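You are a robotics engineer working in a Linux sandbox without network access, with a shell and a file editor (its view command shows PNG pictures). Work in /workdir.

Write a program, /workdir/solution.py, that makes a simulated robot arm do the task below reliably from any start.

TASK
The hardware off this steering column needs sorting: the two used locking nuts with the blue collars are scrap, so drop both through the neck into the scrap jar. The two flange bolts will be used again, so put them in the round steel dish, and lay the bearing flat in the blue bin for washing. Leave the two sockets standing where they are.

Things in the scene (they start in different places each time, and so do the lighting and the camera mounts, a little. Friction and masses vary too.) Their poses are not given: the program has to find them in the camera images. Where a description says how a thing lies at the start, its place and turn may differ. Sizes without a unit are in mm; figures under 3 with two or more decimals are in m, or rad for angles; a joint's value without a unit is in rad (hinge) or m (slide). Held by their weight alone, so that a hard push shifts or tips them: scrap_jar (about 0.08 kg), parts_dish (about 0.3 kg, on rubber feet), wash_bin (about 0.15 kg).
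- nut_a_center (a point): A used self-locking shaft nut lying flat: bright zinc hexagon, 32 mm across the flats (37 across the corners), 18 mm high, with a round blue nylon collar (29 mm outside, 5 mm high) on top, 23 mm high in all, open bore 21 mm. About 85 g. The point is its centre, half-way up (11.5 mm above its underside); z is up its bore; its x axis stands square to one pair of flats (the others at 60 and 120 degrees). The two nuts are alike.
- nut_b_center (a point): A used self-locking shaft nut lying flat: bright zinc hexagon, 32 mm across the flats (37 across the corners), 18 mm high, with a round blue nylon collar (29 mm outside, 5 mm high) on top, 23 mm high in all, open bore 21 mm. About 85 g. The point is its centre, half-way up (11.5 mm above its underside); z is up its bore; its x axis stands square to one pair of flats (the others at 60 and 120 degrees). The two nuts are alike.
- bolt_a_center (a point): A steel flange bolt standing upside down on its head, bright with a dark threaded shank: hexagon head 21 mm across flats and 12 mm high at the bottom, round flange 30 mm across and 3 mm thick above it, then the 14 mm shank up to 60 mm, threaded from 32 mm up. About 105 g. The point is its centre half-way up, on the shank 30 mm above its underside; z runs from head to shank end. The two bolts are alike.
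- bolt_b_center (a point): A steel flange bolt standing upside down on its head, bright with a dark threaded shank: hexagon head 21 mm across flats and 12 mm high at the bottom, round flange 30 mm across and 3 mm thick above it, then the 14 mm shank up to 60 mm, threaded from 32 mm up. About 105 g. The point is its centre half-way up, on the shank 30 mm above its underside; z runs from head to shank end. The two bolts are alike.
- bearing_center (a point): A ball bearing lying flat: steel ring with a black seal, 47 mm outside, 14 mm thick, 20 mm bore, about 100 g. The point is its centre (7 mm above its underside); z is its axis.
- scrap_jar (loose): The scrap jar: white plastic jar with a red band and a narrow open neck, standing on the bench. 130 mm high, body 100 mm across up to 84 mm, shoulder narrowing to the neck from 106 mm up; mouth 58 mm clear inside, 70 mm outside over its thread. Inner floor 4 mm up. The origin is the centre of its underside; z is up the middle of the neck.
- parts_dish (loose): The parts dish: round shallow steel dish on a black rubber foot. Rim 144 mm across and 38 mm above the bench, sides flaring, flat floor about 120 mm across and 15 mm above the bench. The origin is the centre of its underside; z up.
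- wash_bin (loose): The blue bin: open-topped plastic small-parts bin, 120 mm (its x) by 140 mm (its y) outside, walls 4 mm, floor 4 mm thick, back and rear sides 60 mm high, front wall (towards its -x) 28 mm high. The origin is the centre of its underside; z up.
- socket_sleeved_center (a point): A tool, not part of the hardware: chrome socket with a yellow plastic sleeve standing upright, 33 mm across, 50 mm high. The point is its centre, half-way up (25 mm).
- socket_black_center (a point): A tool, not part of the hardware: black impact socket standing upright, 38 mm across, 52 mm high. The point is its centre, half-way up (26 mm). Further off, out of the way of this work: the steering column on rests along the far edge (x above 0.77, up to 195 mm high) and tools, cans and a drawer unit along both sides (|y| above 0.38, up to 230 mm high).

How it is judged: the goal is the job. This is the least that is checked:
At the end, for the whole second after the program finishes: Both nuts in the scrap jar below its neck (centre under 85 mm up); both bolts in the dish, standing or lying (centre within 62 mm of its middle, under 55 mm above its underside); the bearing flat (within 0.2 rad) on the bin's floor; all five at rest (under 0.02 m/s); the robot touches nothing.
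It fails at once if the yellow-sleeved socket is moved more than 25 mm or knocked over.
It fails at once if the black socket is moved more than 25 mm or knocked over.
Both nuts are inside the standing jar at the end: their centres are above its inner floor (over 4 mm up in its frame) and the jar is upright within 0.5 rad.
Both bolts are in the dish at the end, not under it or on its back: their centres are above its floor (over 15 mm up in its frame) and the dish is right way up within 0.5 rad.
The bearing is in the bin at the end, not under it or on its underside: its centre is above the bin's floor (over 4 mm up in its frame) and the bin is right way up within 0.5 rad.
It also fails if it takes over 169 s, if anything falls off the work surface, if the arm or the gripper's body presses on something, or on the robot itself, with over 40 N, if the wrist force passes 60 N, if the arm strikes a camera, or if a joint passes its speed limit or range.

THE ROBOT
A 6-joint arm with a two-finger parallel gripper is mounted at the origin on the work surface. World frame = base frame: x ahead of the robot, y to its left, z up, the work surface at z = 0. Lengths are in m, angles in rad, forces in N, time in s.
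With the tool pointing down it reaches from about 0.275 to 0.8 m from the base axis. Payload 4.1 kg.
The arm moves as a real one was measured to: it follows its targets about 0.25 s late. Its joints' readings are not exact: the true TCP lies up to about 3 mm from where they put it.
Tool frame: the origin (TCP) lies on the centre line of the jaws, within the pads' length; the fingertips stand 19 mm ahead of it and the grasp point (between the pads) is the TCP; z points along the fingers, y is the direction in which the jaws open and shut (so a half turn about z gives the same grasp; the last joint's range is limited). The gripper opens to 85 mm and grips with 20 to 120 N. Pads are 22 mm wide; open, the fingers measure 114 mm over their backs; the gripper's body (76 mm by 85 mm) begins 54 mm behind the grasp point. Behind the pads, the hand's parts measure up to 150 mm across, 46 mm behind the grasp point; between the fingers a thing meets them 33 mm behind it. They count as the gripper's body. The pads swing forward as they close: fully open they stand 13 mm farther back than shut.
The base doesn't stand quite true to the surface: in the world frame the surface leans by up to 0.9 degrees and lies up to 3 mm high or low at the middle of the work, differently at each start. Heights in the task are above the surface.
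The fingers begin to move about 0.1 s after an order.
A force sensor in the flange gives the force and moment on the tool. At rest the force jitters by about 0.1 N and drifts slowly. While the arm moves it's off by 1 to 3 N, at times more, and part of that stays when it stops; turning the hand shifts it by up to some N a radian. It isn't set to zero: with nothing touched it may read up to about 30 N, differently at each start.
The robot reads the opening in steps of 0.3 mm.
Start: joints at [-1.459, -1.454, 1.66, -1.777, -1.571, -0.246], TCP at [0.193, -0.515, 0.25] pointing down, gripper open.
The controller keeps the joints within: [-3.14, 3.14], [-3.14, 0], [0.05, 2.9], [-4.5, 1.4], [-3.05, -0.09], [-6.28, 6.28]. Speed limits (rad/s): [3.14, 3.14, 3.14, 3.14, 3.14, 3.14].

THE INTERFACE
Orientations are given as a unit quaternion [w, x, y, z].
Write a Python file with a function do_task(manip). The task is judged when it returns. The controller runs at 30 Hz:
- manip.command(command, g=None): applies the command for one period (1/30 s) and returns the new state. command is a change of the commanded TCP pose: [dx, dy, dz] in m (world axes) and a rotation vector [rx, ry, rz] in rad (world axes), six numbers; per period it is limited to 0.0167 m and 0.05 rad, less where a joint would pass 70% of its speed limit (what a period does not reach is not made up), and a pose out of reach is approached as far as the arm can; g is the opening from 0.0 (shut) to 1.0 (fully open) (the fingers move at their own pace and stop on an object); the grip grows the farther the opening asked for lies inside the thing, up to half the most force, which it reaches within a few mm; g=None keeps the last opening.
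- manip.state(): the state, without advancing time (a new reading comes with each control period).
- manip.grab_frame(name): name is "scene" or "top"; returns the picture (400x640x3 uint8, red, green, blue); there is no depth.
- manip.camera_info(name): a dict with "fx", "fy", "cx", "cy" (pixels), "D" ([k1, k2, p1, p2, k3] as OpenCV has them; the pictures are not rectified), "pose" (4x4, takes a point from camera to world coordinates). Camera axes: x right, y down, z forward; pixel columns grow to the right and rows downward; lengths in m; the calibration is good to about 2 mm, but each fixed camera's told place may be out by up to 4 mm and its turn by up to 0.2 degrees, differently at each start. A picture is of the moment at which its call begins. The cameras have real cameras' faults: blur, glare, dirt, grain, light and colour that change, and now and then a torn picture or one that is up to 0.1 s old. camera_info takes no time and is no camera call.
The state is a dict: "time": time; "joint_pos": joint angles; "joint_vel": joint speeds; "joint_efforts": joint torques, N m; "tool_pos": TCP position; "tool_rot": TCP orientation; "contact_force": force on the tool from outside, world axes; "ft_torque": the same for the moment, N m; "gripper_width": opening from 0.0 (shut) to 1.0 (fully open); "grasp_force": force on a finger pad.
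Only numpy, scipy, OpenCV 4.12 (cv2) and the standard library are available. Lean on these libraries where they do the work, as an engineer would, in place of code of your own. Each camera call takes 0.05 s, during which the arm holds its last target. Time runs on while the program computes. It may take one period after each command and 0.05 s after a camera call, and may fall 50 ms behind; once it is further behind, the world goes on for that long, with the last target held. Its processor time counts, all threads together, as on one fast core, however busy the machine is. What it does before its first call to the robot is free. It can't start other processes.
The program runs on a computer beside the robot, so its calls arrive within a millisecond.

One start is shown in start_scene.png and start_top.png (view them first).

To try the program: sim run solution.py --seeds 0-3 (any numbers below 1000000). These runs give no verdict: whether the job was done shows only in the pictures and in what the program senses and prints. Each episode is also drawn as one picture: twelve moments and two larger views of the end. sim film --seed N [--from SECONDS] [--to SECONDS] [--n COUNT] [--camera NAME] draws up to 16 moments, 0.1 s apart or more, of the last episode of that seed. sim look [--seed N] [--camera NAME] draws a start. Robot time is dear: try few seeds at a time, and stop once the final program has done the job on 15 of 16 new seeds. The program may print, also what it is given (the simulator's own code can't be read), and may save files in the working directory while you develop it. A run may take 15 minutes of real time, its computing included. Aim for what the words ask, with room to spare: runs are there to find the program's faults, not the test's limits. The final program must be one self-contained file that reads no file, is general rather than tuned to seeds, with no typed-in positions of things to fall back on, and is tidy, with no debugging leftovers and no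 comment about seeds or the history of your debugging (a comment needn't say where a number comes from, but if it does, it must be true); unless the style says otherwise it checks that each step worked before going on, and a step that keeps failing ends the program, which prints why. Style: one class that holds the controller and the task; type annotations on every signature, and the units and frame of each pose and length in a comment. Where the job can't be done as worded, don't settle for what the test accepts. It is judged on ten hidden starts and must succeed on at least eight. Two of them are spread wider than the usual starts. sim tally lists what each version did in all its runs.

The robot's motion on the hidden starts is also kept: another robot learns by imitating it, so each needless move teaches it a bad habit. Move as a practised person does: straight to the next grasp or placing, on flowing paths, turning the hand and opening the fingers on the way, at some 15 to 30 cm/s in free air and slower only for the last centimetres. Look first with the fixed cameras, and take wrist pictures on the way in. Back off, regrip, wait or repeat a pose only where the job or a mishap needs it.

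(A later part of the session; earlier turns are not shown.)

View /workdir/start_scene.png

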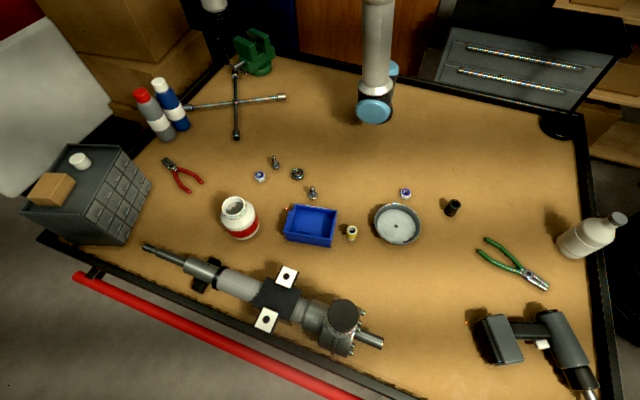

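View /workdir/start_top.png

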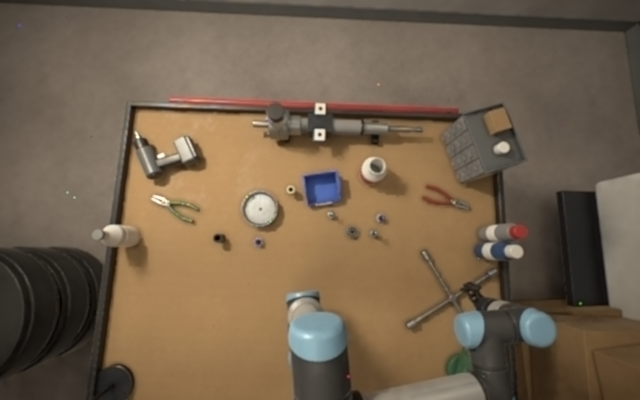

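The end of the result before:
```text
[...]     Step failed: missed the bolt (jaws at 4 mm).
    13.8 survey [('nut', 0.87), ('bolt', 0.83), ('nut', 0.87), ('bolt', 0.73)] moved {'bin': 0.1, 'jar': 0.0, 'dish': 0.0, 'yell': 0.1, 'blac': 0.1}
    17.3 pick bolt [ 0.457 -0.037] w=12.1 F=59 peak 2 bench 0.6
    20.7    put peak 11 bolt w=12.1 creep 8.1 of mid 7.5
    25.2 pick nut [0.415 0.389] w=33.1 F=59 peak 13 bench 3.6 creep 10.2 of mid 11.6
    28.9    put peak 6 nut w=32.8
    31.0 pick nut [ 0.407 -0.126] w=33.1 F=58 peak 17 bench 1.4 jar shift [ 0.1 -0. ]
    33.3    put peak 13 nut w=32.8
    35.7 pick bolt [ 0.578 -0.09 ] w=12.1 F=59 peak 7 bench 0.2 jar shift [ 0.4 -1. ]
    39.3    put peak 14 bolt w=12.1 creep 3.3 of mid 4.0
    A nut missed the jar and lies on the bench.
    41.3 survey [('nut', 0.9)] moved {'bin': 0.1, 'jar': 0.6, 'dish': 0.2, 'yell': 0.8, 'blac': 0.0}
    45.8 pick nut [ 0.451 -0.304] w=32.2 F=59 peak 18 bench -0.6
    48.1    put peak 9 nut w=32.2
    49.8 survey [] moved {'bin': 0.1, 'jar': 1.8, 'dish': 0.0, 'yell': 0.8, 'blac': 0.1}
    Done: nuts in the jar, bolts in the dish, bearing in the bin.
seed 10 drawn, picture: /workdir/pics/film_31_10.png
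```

```bash
cd /workdir; awk 'length>100{print FILENAME": "FNR": "length}' solution.py; wc -l solution.py; sed -n 1,310p solution.py
```

View /workdir/pics/film_31_10.png

```text
834 solution.py
"""Sort the hardware off a steering column: nuts to the jar, bolts to the dish, bearing to the bin.

The two fixed cameras find every thing by matching a drawing of its known shape. One Kalman
filter holds the cameras' errors and the bench's height and lean; it is fed by the two views
and by each gentle touch. A box model of the hand picks the grasps and shapes the paths.

Unless a comment says otherwise: lengths in m, angles in rad, forces in N, times in s, and
positions in the world (base) frame. A hand pose is [x, y, z, yaw] of the TCP with the tool
pointing down, yaw being the world heading of the tool's x axis (along the pads' width).
A "map" is a picture resampled onto the plane z = 0: columns along x, rows along y.
"""
from itertools import permutations
from types import SimpleNamespace as Record
from typing import Any, Optional, Sequence

import cv2
import numpy as np
from scipy import fft
from scipy.optimize import linear_sum_assignment, minimize_scalar
from scipy.spatial.transform import Rotation

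Array = np.ndarray
MM = 1e-3

# ---- The things -------------------------------------------------------------------------------
DESTINATION = {"nut": "jar", "bolt": "dish", "bearing": "bin"}
PARTS = ("nut", "nut", "bolt", "bolt", "bearing")
SOCKETS = ("yellow socket", "black socket")
LEVEL = {"jar": 0.130, "dish": 0.015, "bin": 0.004}  # jar's rim, others' floor, above the bench
# Round things as upright cylinders (radius, top above the bench).
CYLINDERS = {
    "nut": [(0.0185, 0.023)], "bolt": [(0.015, 0.015), (0.007, 0.060)],
    "bearing": [(0.0235, 0.014)], "yellow socket": [(0.0165, 0.050)],
    "black socket": [(0.019, 0.052)], "jar": [(0.050, 0.088), (0.045, 0.100), (0.036, 0.130)],
}
COLUMN_X, COLUMN_TOP = 0.77, 0.195  # the steering column lies beyond this x, up to this height
SIDE_Y, SIDE_TOP = 0.38, 0.035      # tools lie beyond this |y|; height allowed for the flat ones
# How a part is gripped. size: across the pads; span: width the open jaws have to pass; radius:
# its widest; low, high: range of the fingertips' height above the bench; widths: of a good grip.
GRIP = {
    "nut": Record(size=0.032, span=0.037, radius=0.0185, low=0.002, high=0.009,
                  widths=(0.025, 0.040)),
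    "bolt": Record(size=0.014, span=0.020, radius=0.015, low=0.024, high=0.038,
                   widths=(0.008, 0.018)),
    "bearing": Record(size=0.047, span=0.047, radius=0.0235, low=0.0015, high=0.006,
                      widths=(0.039, 0.050)),
}

# ---- How the things look ----------------------------------------------------------------------
# Layers, painted in order, in mm in the thing's own frame. Round things: a cone's stump
# (z0, r0, z1, r1). The bin: (half its extent in y, outline in x and z). Then the layer's fitted
# look against the bench (brightness, blueness, greenness) in the scene and in the top camera.
LAYERS = {
    "nut": [
        ((0, 17.2, 18, 17.2), (0.26, 0.63, -0.03), (0.02, 0.09, -0.04)),  # hexagon
        ((18, 17.2, 18, 17.2), (0.90, 1.16, 0.41), (0.09, 0.81, -0.40)),  # its top face
        ((18, 14.5, 23, 14.5), (-0.12, 1.41, -1.06), (0.18, 0.22, 0.01)),  # collar
        ((23, 10.5, 23, 10.5), (-0.31, 0.96, -0.41), (-0.48, 0.22, -0.33)),  # bore
    ],
    "bolt": [
        ((0, 11.5, 12, 11.5), (-0.62, -0.25, -0.16), (0.07, 0.22, -0.03)),  # head
        ((12, 15, 15, 15), (0.11, 0.71, 0.04), (0.17, 0.31, -0.05)),  # flange
        ((15, 7, 60, 7), (-0.34, 0.40, -0.04), (-0.21, 0.03, 0.02)),  # shank
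        ((60, 7, 60, 7), (0.22, 0.66, 0.05), (0.38, 0.36, -0.01)),  # its end
    ],
    "bearing": [
        ((0, 23.5, 14, 23.5), (-0.64, -0.26, -0.18), (-0.25, -0.03, 0.03)),  # side
        ((14, 23.5, 14, 23.5), (0.56, 1.12, 0.07), (0.28, 0.44, -0.05)),  # outer ring
        ((14, 19.5, 14, 19.5), (-0.51, 0.22, -0.04), (-0.25, -0.04, 0.02)),  # seal
        ((14, 14, 14, 14), (0.53, 1.32, 0.18), (0.32, 0.50, -0.04)),  # inner ring
        ((14, 10, 14, 10), (-0.56, 0.02, -0.16), (-0.32, 0.12, 0.02)),  # bore
    ],
    "yellow socket": [
        ((0, 15, 8, 15), (0.18, 1.16, -0.37), (0.00, 0.09, 0.06)),  # foot
        ((8, 16.5, 44, 16.5), (0.36, 0.00, 0.45), (0.03, -0.12, 0.15)),  # sleeve
        ((44, 15, 50, 15), (0.73, 0.98, 0.16), (0.70, 0.83, -0.13)),  # top
        ((50, 9, 50, 9), (-0.20, 0.66, -0.10), (-0.64, -0.45, 0.20)),  # bore
    ],
    "black socket": [
        ((0, 19, 52, 19), (-0.95, -0.16, -0.17), (-0.39, -0.07, -0.01)),  # side
        ((52, 19, 52, 19), (-0.64, 0.03, -0.09), (-0.02, 0.29, -0.04)),  # top
        ((52, 14, 52, 14), (-1.47, 0.03, -0.03), (-0.75, -0.18, 0.01)),  # bore
    ],
    "jar": [
        ((0, 50, 18, 50), (0.44, 0.90, 0.44), (0.12, 0.14, -0.13)),  # foot
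        ((18, 50, 66, 50), (-0.23, -0.59, -1.05), (-0.22, -0.08, -0.18)),  # red band
        ((66, 50, 84, 50), (0.48, 1.08, 0.33), (0.40, 0.51, 0.02)),  # body
        ((84, 50, 106, 33), (0.58, 0.99, 0.13), (0.35, 0.41, 0.01)),  # shoulder
        ((106, 34, 130, 34), (0.48, 0.92, 0.13), (0.35, 0.46, 0.04)),  # neck
        ((130, 33, 130, 33), (0.88, 1.10, 0.07), (0.78, 0.53, -0.04)),  # rim
        ((130, 29, 130, 29), (0.58, 1.00, 0.11), (0.41, 0.36, 0.00)),  # mouth
        ((106, 29, 106, 29), (-0.18, 0.62, 0.12), (0.03, 0.34, 0.03)),  # inside
    ],
    "dish": [
        ((12, 62, 38, 72), (0.07, 0.12, -0.05), (0.10, 0.31, -0.02)),  # outside
        ((38, 72, 38, 72), (0.66, 0.96, 0.08), (0.47, 0.45, -0.07)),  # rim
        ((38, 69, 38, 69), (0.18, 0.78, 0.05), (0.00, 0.21, -0.01)),  # inside
        ((15, 60, 15, 60), (0.51, 0.90, 0.09), (0.24, 0.35, -0.01)),  # floor
        ((15, 4, 15, 4), (-0.66, 0.37, -0.08), (-0.29, 0.23, 0.00)),  # centre spot
    ],
    "bin": [
        ((70, ((-60, 0), (60, 0), (60, 60), (-25, 60), (-60, 28))),
         (-0.16, 0.86, -0.40), (-0.23, 0.41, -0.24)),  # outside
        ((70, ((60, 60), (-25, 60), (-60, 28))),
         (0.36, 1.76, -0.38), (0.09, 0.35, -0.16)),  # rim
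        ((66, ((56, 60), (-25, 60), (-56, 28))),
         (-0.35, 1.63, -0.84), (-0.32, 0.67, -0.35)),  # inside
        ((66, ((56, 4), (-56, 4))),
         (-0.31, 1.44, -0.57), (-0.26, 0.72, -0.27)),  # floor
        ((35, ((-58, 26), (-63, 26), (-63, 10), (-58, 10))),
         (0.82, 0.50, 0.44), (0.44, 0.38, -0.03)),  # label
    ],
}
SUNK = {("jar", 7), ("dish", 3), ("bin", 3)}  # layers seen only through the layer before them
BEHIND = {("bin", 4)}                         # layers that the rim hides
# Height above the bench of what the cameras mostly see of a thing, and the scatter of one fit.
SIGHT = {"nut": (0.018, 0.0010), "bolt": (0.025, 0.0018), "bearing": (0.012, 0.0010),
         "yellow socket": (0.035, 0.0012), "black socket": (0.030, 0.0012),
         "jar": (0.090, 0.0012), "dish": (0.025, 0.0010), "bin": (0.035, 0.0018)}
CAMERAS = ("scene", "top")
BLUR = ((0.0022, 0.003, 0.0035), (0.0038, 0.0055, 0.007))  # on the map, per camera and feature
GRAIN = (0.05, 0.02)                 # per camera: feature contrast that counts as noise
DETAIL = (0.008, 0.016, 0.016)       # per feature: anything broader is shade or glare
CELL = 0.0025                        # side of a map's pixel
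MAP_ORIGIN, MAP_SIZE = np.array([0.08, -0.68]), (336, 544)  # first pixel (x, y); columns, rows
FOUND, STRAY = 0.38, 0.58            # least score of an expected thing, and of an unexpected one

# ---- The robot --------------------------------------------------------------------------------
DT = 1 / 30
STROKE = 0.085                       # the jaws' full opening
LAG = (0.206, 0.0114)                # the arm's measured lag: s on speed, s^2 on acceleration
MAX_STEP, MAX_TURN = 0.016, 0.048    # per period
SPEED, TURN_RATE = 0.26, 0.95        # m/s and rad/s in free air
RAMP = 0.55                          # time to gather speed
FEEL, SET_DOWN = 0.007, 0.012        # m/s towards a touch: fingertips are stiffer than a held part
SIDE_MARGIN, TOP_MARGIN = 0.015, 0.020  # kept from things while travelling
AMPLE = 0.014                        # more clearance than this is no gain to a grasp
TOUCH_FORCE, BUMP_FORCE = 3.5, 15.0
NEAREST = 0.33                       # paths keep this far from the base axis
LOOKOUT = (0.40, 0.22)               # radius and height of the TCP while the cameras look again
MAX_SETBACKS, DEADLINE = 4, 150.0
# Prior spread of the unknown errors: each camera's shift and turn (world axes), the bench's
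# height and two slopes, and the same three for the arm's own error in height.
PRIOR = np.array(([0.0022] * 3 + [0.0018] * 3) * 2 + [0.002, 0.007, 0.007, 0.0014, 0.002, 0.002])
MIDDLE = np.array([0.55, 0.0])       # the slopes pivot about this point (x, y)


class Sorter:
    """The controller and the task. A step that fails raises RuntimeError with the reason."""

    def __init__(self, manip: Any) -> None:
        x, y = np.meshgrid(*(MAP_ORIGIN[i] + CELL * np.arange(MAP_SIZE[i]) for i in (0, 1)))
        self.grid = np.dstack([x, y])  # world (x, y) of each map pixel
        reach = np.hypot(x, y)
        self.zone = (reach > 0.29) & (reach < 0.8) & (x > 0.18) & (x < COLUMN_X) & (abs(y) < 0.57)
        self.manip = manip
        self.state = manip.state()
        self.pose = self.measured(0.0)      # hand pose the arm is meant to have now
        self.target = self.pose.copy()      # hand pose last commanded; it leads self.pose
        self.yaws = self.pose[3] + np.radians(np.arange(-180, 181, 4))  # well in joint 6's range
        self.opening = STROKE               # opening last commanded
        self.free_force = np.array(self.state["contact_force"])  # reading with nothing touched
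        self.errors, self.spread = np.zeros(len(PRIOR)), np.diag(PRIOR ** 2)
        self.fixed: dict[str, Record] = {}  # containers and sockets
        self.parts: list[Record] = []       # parts seen on the bench
        self.tools = np.zeros((0, 4))       # the tools at the sides, as in discs()
        self.dished: list[Array] = []       # (x, y) of the bolts put in the dish
        self.pending = list(PARTS)          # kinds not yet delivered
        self.held: Optional[Record] = None
        self.jar_struck = False             # a nut has dropped since the jar was last seen

    # ---- The task -----------------------------------------------------------------------------
    def run(self) -> None:
        """Look, sort, and look again, until the bench is clear or steps keep failing."""
        setbacks, moved = 0, False
        while setbacks <= MAX_SETBACKS and self.state["time"] < DEADLINE:
            try:
                if moved:
                    self.withdraw()
                self.survey()
                if not self.pending:
                    print("Done: nuts in the jar, bolts in the dish, bearing in the bin.")
                    return
                if not (self.parts or self.held):
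                    raise RuntimeError(f"cannot find: {', '.join(self.pending)}")
                moved = True
                if self.held:
                    self.deliver()
                for part in self.best_order():
                    self.pick(part)
                    self.deliver()
            except RuntimeError as reason:
                setbacks += 1
                print(f"Step failed: {reason}.")
                self.spread[12:, 12:] += np.diag(PRIOR[12:] ** 2)  # trust the bench's height less
        why = "steps keep failing" if setbacks > MAX_SETBACKS else "out of time"
        print(f"Giving up, {why}. Not sorted: {', '.join(self.pending) or 'none known'}.")

    def best_order(self) -> Sequence[Record]:
        """The order with the least travel in which hemmed-in parts wait for their neighbours."""
        fixed = self.obstacles([])
        room = [self.grasp_room(part, fixed) for part in self.parts]
        beside = [[self.grasp_room(part, self.discs(other)) for other in self.parts]
                  for part in self.parts]

        def cost(order: Sequence[int]) -> float:
            total, here = 0.0, self.pose[:2]
            for n, i in enumerate(order):
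                part = self.parts[i]
                best = np.min([room[i]] + [beside[i][j] for j in order[n + 1:]], axis=0).max()
                total += np.linalg.norm(part.xy - here) + 80 * max(0.0, 0.011 - best)
                here = self.fixed[DESTINATION[part.kind]].xy
                # The thin bearing needs a touch of the bench; done first, it serves the nuts too.
                if part.kind == "bearing" and any(self.parts[j].kind == "nut" for j in order[:n]):
                    total += 0.3
            return total

        return [self.parts[i] for i in min(permutations(range(len(self.parts))), key=cost)]

    def pick(self, part: Record) -> None:
        """Go to a part and grip it, feeling for the bench first if its height is too unsure."""
        grip = GRIP[part.kind]
        others = [other for other in self.parts if other is not part]
        room = self.grasp_room(part, self.obstacles(others))
        merit = (np.minimum(room, AMPLE) + 0.6 * self.grasp_room(part, self.tools).clip(0, AMPLE)
                 - 0.002 * abs(self.yaws - self.pose[3]))
        choice, turn = np.unravel_index(merit.argmax(), merit.shape)
        if room[choice, turn] < -0.002:  # the boxes overstate the hand a little
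            raise RuntimeError(f"no room for the fingers round the {part.kind}")
        opening, yaw, xy = self.openings(part)[choice], self.yaws[turn], part.xy
        row = self.height_row(xy)
        feel = grip.low + 3 * self.doubt(row) > grip.high
        if feel:
            doubt, reach = self.doubt(row), self.tip_reach(opening)
            self.travel(np.array([*xy, self.bench(xy) + reach + 3 * doubt, yaw]), opening)
            touch = self.creep(6 * doubt + 0.004, FEEL)
            self.learn(row[None], np.array([touch - reach]), 0.0004)
        tips = grip.low + max(3 * self.doubt(row), 0.002)
        goal = np.array([*xy, self.bench(xy) + tips + self.tip_reach(grip.size), yaw])
        if feel:  # the pads swing forward as they close, so they need room below
            self.follow(self.pose + np.outer(self.ease(0.25), goal - self.pose))
        else:
            self.travel(goal, opening)
        self.opening = grip.size - 0.010
        self.step(self.pose)
        view = self.look(0) if self.jar_struck else None  # while the jaws close
        self.work_jaws(self.opening)
        self.parts = others
        self.held = Record(kind=part.kind, row=row, z=goal[2], hang=goal[2] - self.bench(xy))
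        self.check_grip("missed")
        if view:
            self.check_jar(view)

    def deliver(self) -> None:
        """Carry the held part to its container, set it down or drop it, and let go."""
        held = self.held
        container = self.fixed[DESTINATION[held.kind]]
        opening = GRIP[held.kind].size + {"jar": 0.020, "dish": 0.022, "bin": 0.005}[container.kind]
        xy, yaw = self.release_spot(container, opening)
        row = self.height_row(xy) - held.row
        z = held.z + row @ self.errors + LEVEL[container.kind]  # TCP height with the part resting
        doubt = np.hypot(self.doubt(row), 0.0007)
        self.travel(np.array([*xy, z + 3 * doubt, yaw]), self.opening)
        self.check_grip("dropped")
        if container.kind != "jar":
            touch = self.creep(6 * doubt + 0.004, SET_DOWN)
            self.learn(row[None], np.array([touch - held.z - LEVEL[container.kind]]), 0.0008)
            self.check_grip("lost")
        self.work_jaws(opening)
        if self.width() < opening - 0.003:
            raise RuntimeError(f"the jaws did not open over the {container.kind}")
        if container.kind == "dish":
            self.dished.append(xy)
        self.jar_struck |= container.kind == "jar"
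        self.pending.remove(held.kind)
        self.held = None

    def check_grip(self, mishap: str) -> None:
        """Fail unless the jaws press on something of the held part's size."""
        kind, width = self.held.kind, self.width()
        least, most = GRIP[kind].widths
        if not (least < width < most and self.state["grasp_force"] > 5):
            self.held = None
            self.work_jaws(max(width, GRIP[kind].span) + 0.012)
            raise RuntimeError(f"{mishap} the {kind} (jaws at {width / MM:.0f} mm)")

    def check_jar(self, view: Record) -> None:
        """A falling nut can nudge the light jar: see that it still stands, and where."""
        jar = self.fixed["jar"]
        if np.average(view.clear, weights=self.cover(view, jar)) < 0.6:
            return
        now = self.fit([view], "jar", jar.seen[view.index], 0.0, 0.020)
        if now.score < FOUND:
            raise RuntimeError("the jar is no longer where it stood")
        jar.seen += now.xy - jar.seen[view.index]
        self.jar_struck = False
        self.locate()

    def withdraw(self) -> None:
        """Draw the hand up and back, out of the cameras' way."""
        radius, height = LOOKOUT
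        xy = self.pose[:2] * radius / np.linalg.norm(self.pose[:2])
        self.travel(np.array([*xy, height, self.pose[3]]), self.opening)

    # ---- The bench's height and the cameras' errors -------------------------------------------
    @staticmethod
    def height_row(xy: Array) -> Array:
        """Takes the errors to the bench's z at (x, y), as the arm's own readings would have it."""
        return np.r_[np.zeros(12), np.tile([1, *(xy - MIDDLE)], 2)]
```

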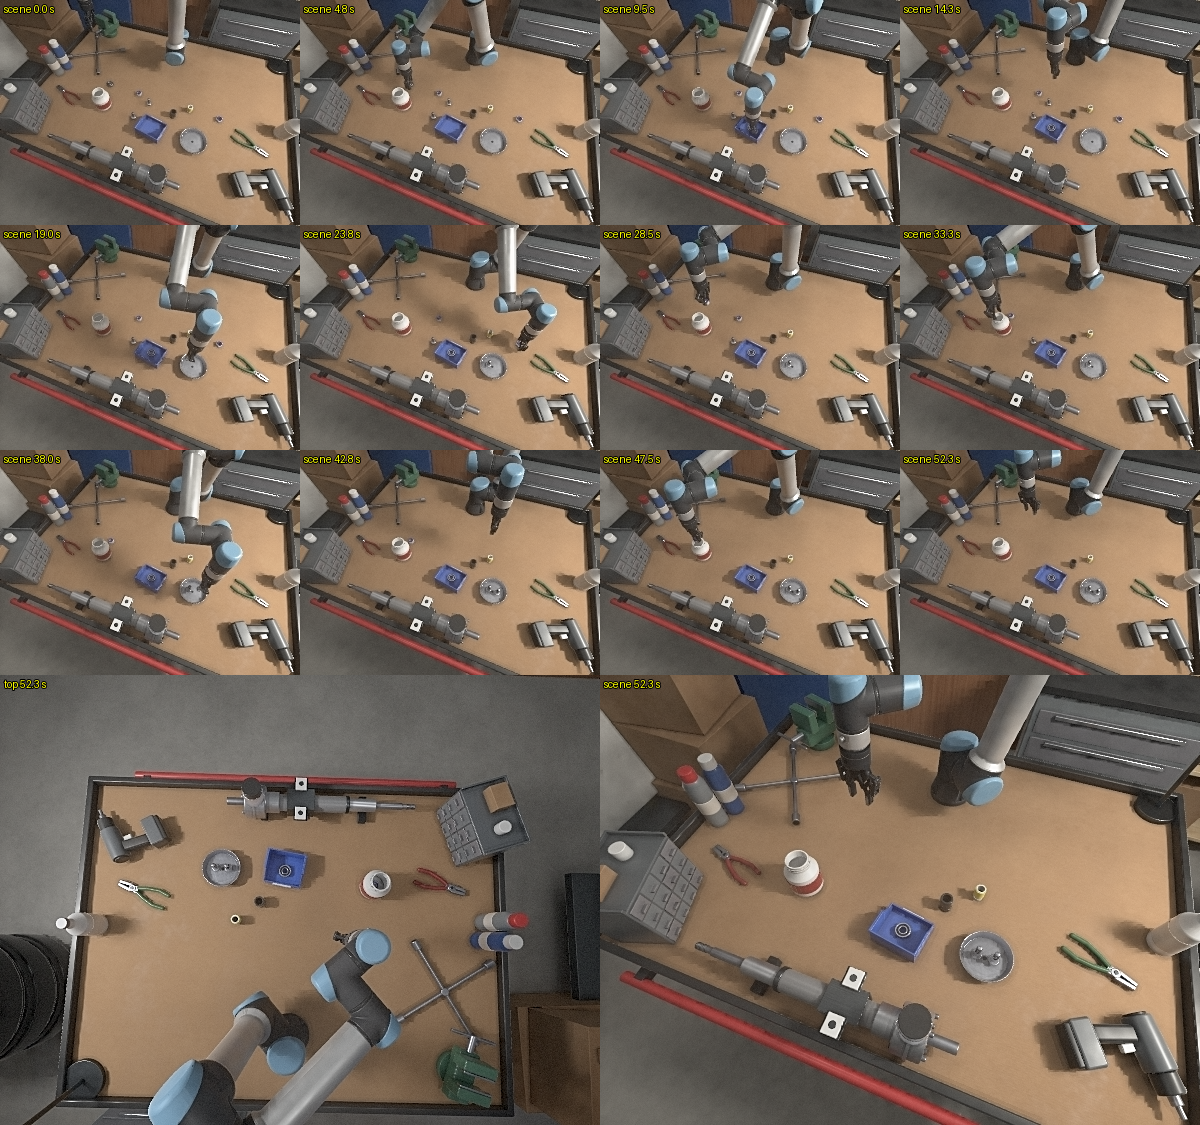

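```bash
cd /workdir; md5sum solution.py; sim run solution.py --seeds 100-105 | tee runs1.txt
cat > sheet.py <<'E'
import sys,glob,cv2,numpy as np
ims=[]
for s in sys.argv[1:]:
    im=cv2.imread(glob.glob(f'pics/film_*_{s}.png')[-1])[675:]
    a=cv2.resize(im[90:330,90:500],None,fx=1.3,fy=1.3,interpolation=cv2.INTER_CUBIC);b=cv2.resize(im[120:360,690:1130],None,fx=1.3,fy=1.3,interpolation=cv2.INTER_CUBIC)
    r=np.hstack([a,b]);cv2.putText(r,s,(5,25),0,.9,(255,255,255),2);ims.append(r)
if len(ims)%2:ims.append(0*ims[0])
cv2.imwrite('pics/s.png',np.vstack([np.hstack(ims[i:i+2]) for i in range(0,len(ims),2)]))
E
python3 sheet.py 100 101 102 103 104 105
```

View /workdir/pics/s.png

```text
8106e2a33f20f9af9b99ed3b2af36943  solution.py
seed 100: ran (37.83 s, 1.65 s of it while the program computed)
  peaks (forces smoothed over 0.04 s; joint_speed as a share of its limit): {'wrist_N': 13.11, 'joint_speed': 0.33}
  printed:
    Done: nuts in the jar, bolts in the dish, bearing in the bin.
seed 101: ran (37.98 s, 1.7 s of it while the program computed)
  peaks (forces smoothed over 0.04 s; joint_speed as a share of its limit): {'wrist_N': 16.04, 'joint_speed': 0.32}
  printed:
    Done: nuts in the jar, bolts in the dish, bearing in the bin.
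seed 102: ran (39.05 s, 1.65 s of it while the program computed)
  peaks (forces smoothed over 0.04 s; joint_speed as a share of its limit): {'wrist_N': 14.02, 'joint_speed': 0.28}
  printed:
    Done: nuts in the jar, bolts in the dish, bearing in the bin.
seed 103: ran (37.18 s, 1.69 s of it while the program computed)
  peaks (forces smoothed over 0.04 s; joint_speed as a share of its limit): {'wrist_N': 13.81, 'joint_speed': 0.3}
  printed:
    Done: nuts in the jar, bolts in the dish, bearing in the bin.
seed 104: ran (35.28 s, 1.66 s of it while the program computed)
  peaks (forces smoothed over 0.04 s; joint_speed as a share of its limit): {'wrist_N': 14.08, 'joint_speed': 0.23}
  printed:
    Done: nuts in the jar, bolts in the dish, bearing in the bin.
seed 105: ran (34.97 s, 1.65 s of it while the program computed)
  peaks (forces smoothed over 0.04 s; joint_speed as a share of its limit): {'wrist_N': 12.42, 'joint_speed': 0.3}
  printed:
    Done: nuts in the jar, bolts in the dish, bearing in the bin.
seed 100 drawn, picture: /workdir/pics/film_37_100.png
seed 101 drawn, picture: /workdir/pics/film_37_101.png
seed 102 drawn, picture: /workdir/pics/film_37_102.png
seed 103 drawn, picture: /workdir/pics/film_37_103.png
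seed 104 drawn, picture: /workdir/pics/film_37_104.png
seed 105 drawn, picture: /workdir/pics/film_37_105.png
6 run
```

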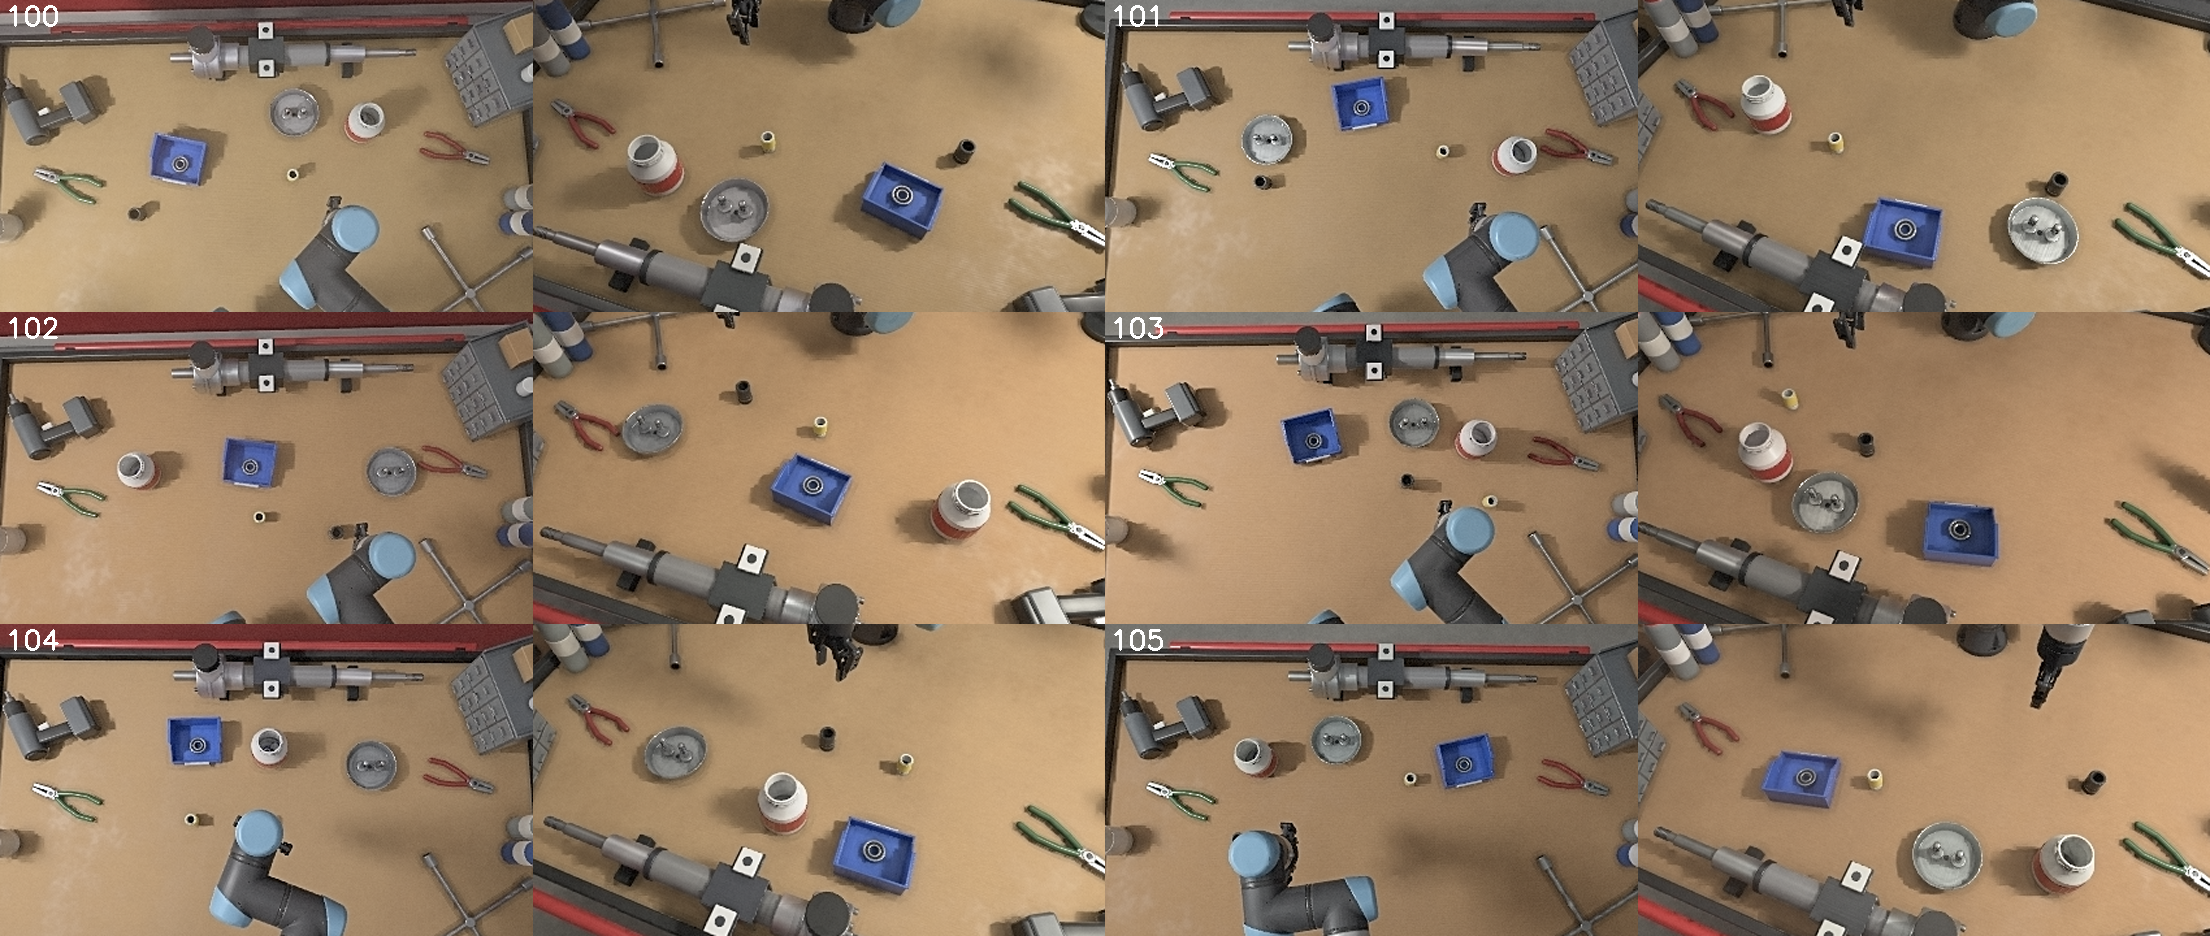

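```bash
cd /workdir; sim run solution.py --seeds 106-115 | grep -v 'drawn\|printed'; python3 sheet.py $(seq 106 115); sim tally
```

View /workdir/pics/s.png

```text
seed 106: ran (37.9 s, 1.68 s of it while the program computed)
  peaks (forces smoothed over 0.04 s; joint_speed as a share of its limit): {'wrist_N': 15.35, 'joint_speed': 0.3}
    Done: nuts in the jar, bolts in the dish, bearing in the bin.
seed 107: ran (33.9 s, 1.68 s of it while the program computed)
  peaks (forces smoothed over 0.04 s; joint_speed as a share of its limit): {'wrist_N': 14.41, 'joint_speed': 0.31}
    Done: nuts in the jar, bolts in the dish, bearing in the bin.
seed 108: ran (36.68 s, 1.7 s of it while the program computed)
  peaks (forces smoothed over 0.04 s; joint_speed as a share of its limit): {'wrist_N': 11.8, 'joint_speed': 0.31}
    Done: nuts in the jar, bolts in the dish, bearing in the bin.
seed 109: ran (38.7 s, 1.77 s of it while the program computed)
  peaks (forces smoothed over 0.04 s; joint_speed as a share of its limit): {'wrist_N': 17.54, 'joint_speed': 0.39}
    Done: nuts in the jar, bolts in the dish, bearing in the bin.
seed 110: ran (37.13 s, 1.68 s of it while the program computed)
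  peaks (forces smoothed over 0.04 s; joint_speed as a share of its limit): {'wrist_N': 15.88, 'joint_speed': 0.31}
    Done: nuts in the jar, bolts in the dish, bearing in the bin.
seed 111: ran (37.3 s, 1.75 s of it while the program computed)
  peaks (forces smoothed over 0.04 s; joint_speed as a share of its limit): {'wrist_N': 14.27, 'joint_speed': 0.33}
    Done: nuts in the jar, bolts in the dish, bearing in the bin.
seed 112: ran (38.9 s, 1.67 s of it while the program computed)
  peaks (forces smoothed over 0.04 s; joint_speed as a share of its limit): {'wrist_N': 13.74, 'joint_speed': 0.26}
    Done: nuts in the jar, bolts in the dish, bearing in the bin.
seed 113: ran (36.08 s, 1.71 s of it while the program computed)
  peaks (forces smoothed over 0.04 s; joint_speed as a share of its limit): {'wrist_N': 19.62, 'joint_speed': 0.23}
    Done: nuts in the jar, bolts in the dish, bearing in the bin.
seed 114: ran (35.67 s, 1.68 s of it while the program computed)
  peaks (forces smoothed over 0.04 s; joint_speed as a share of its limit): {'wrist_N': 18.41, 'joint_speed': 0.42}
    Done: nuts in the jar, bolts in the dish, bearing in the bin.
seed 115: ran (36.98 s, 1.65 s of it while the program computed)
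  peaks (forces smoothed over 0.04 s; joint_speed as a share of its limit): {'wrist_N': 15.29, 'joint_speed': 0.26}
    Done: nuts in the jar, bolts in the dish, bearing in the bin.
10 run
version 1, grab.py: 2 runs, on seeds 0-1; peak wrist force 0 N, highest fall 0 mm
version 2, grab.py: 22 runs, on seeds 2-23; peak wrist force 0 N, highest fall 0 mm
version 3, dyn.py: 1 runs, on seeds 3; peak wrist force 47 N, highest fall 0 mm
version 4, dev.py: 1 runs, on seeds 4; peak wrist force 12 N, highest fall 93 mm
version 5, dev.py: 4 runs, on seeds 11,14,21,23; peak wrist force 16 N, highest fall 106 mm
version 6, dev.py: 1 runs, on seeds 10; peak wrist force 12 N, highest fall 119 mm
version 7, solution.py as it stands: 16 runs, on seeds 100-115; peak wrist force 20 N, highest fall 107 mm
```

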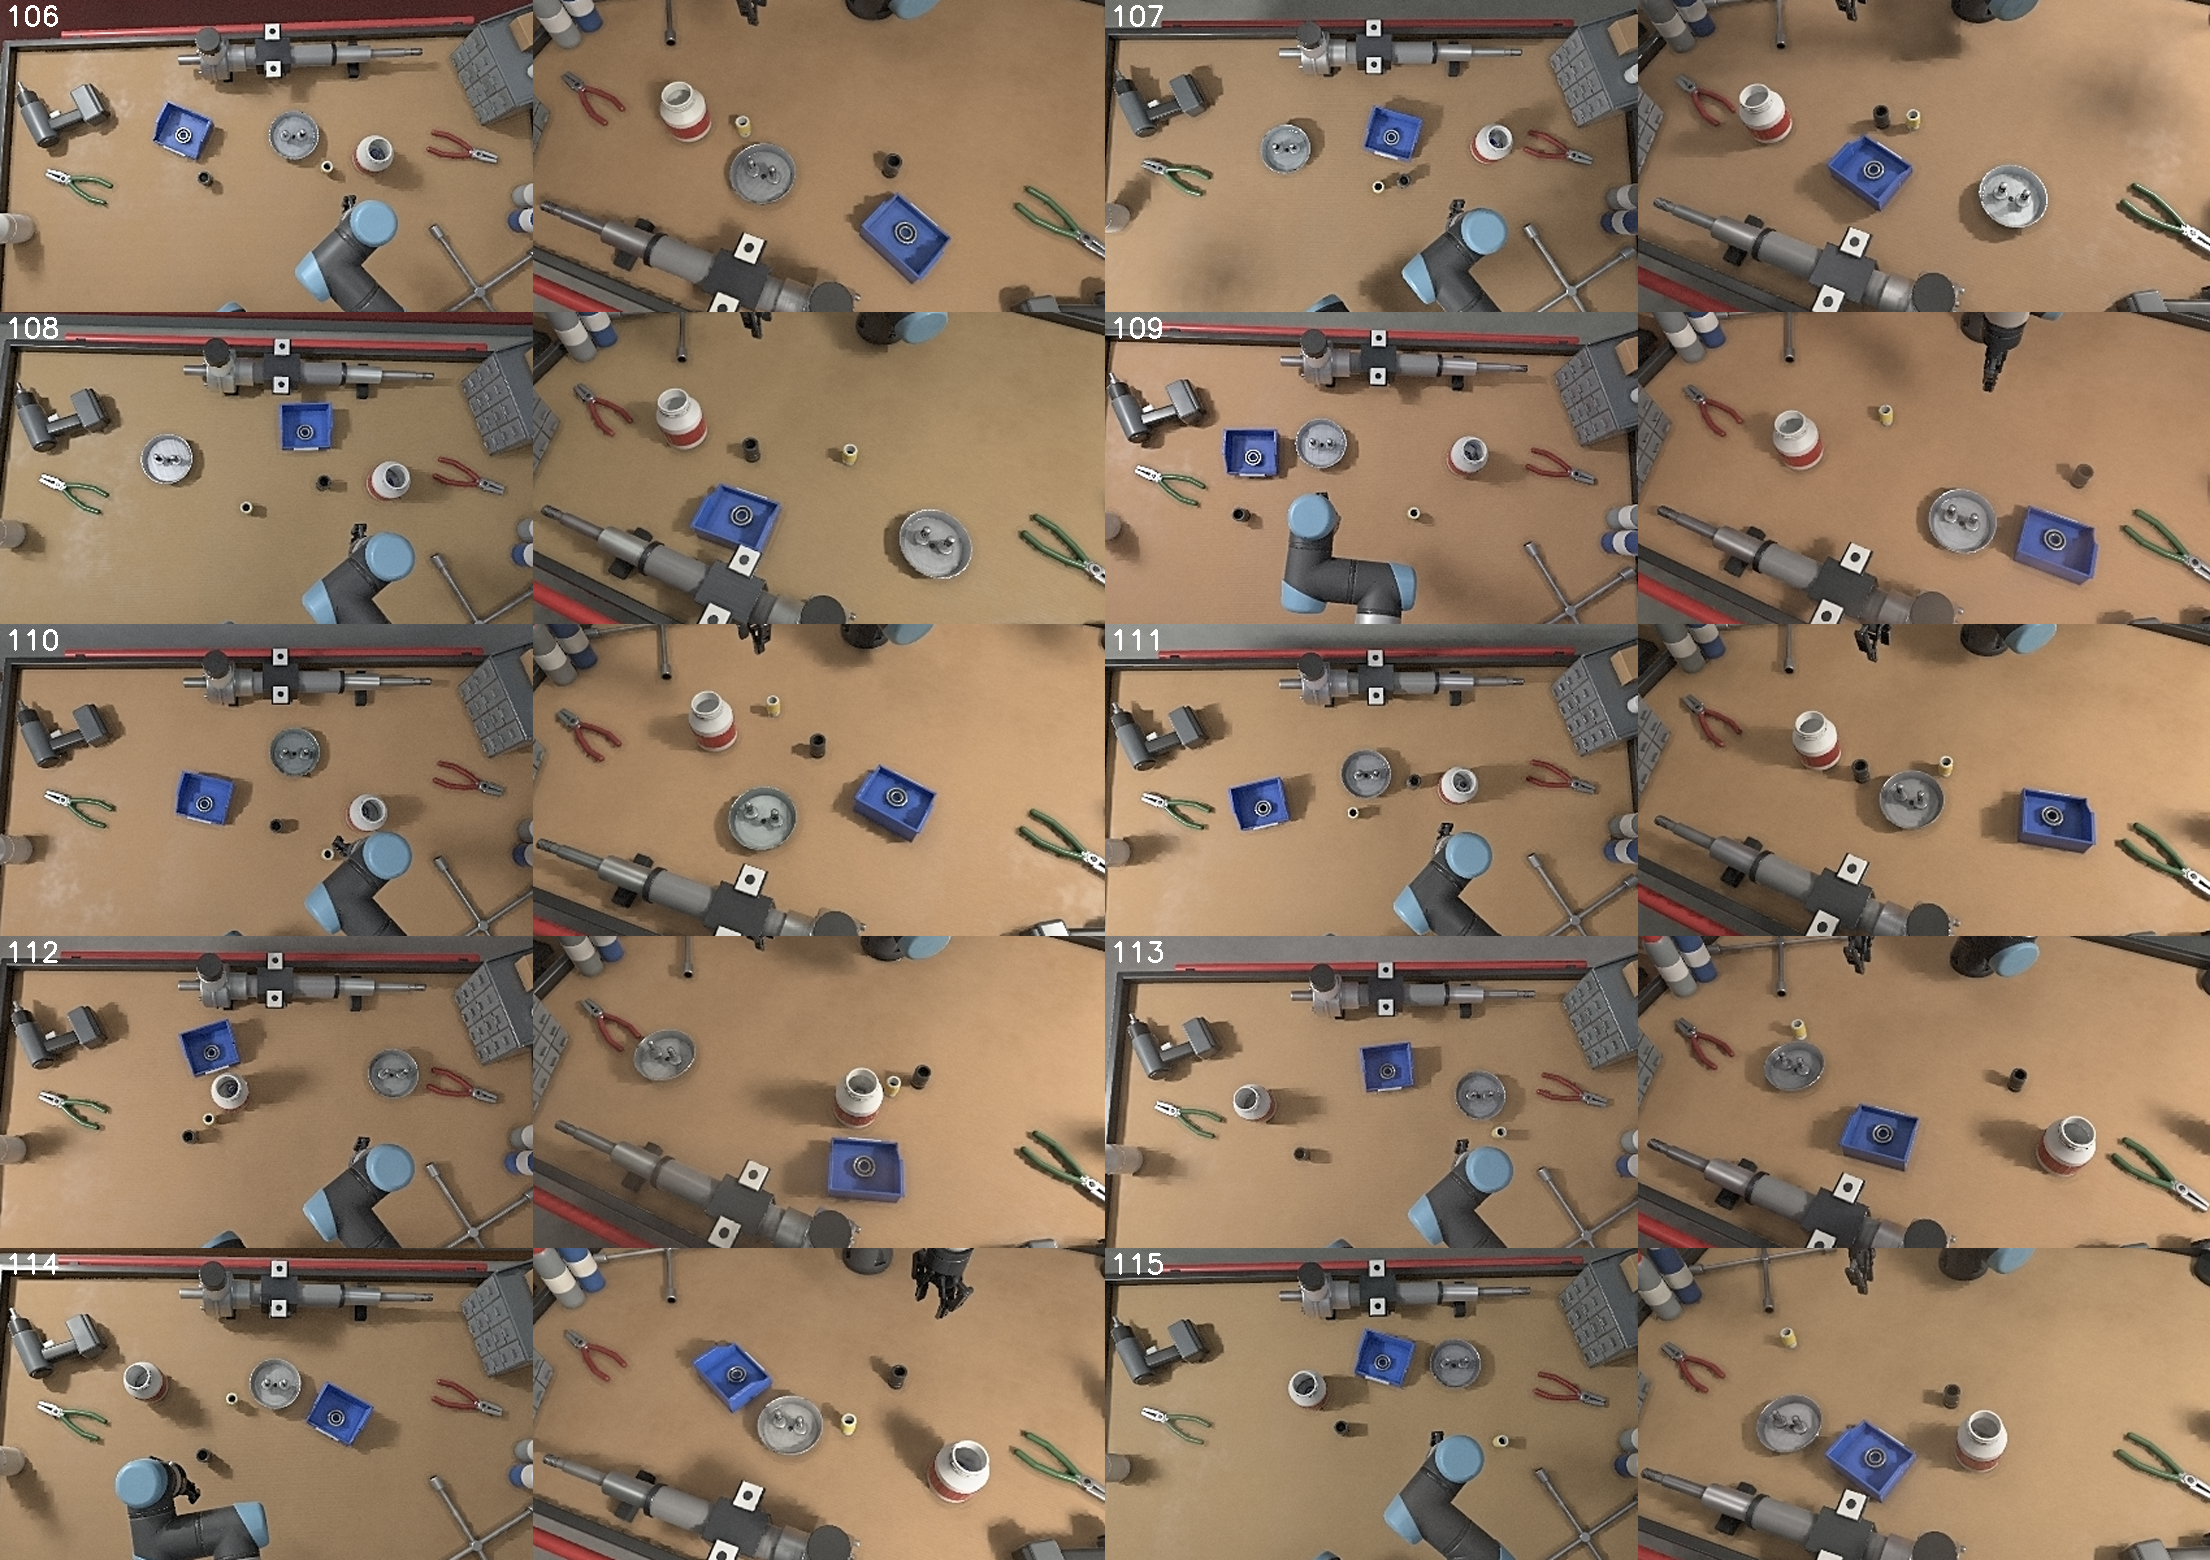

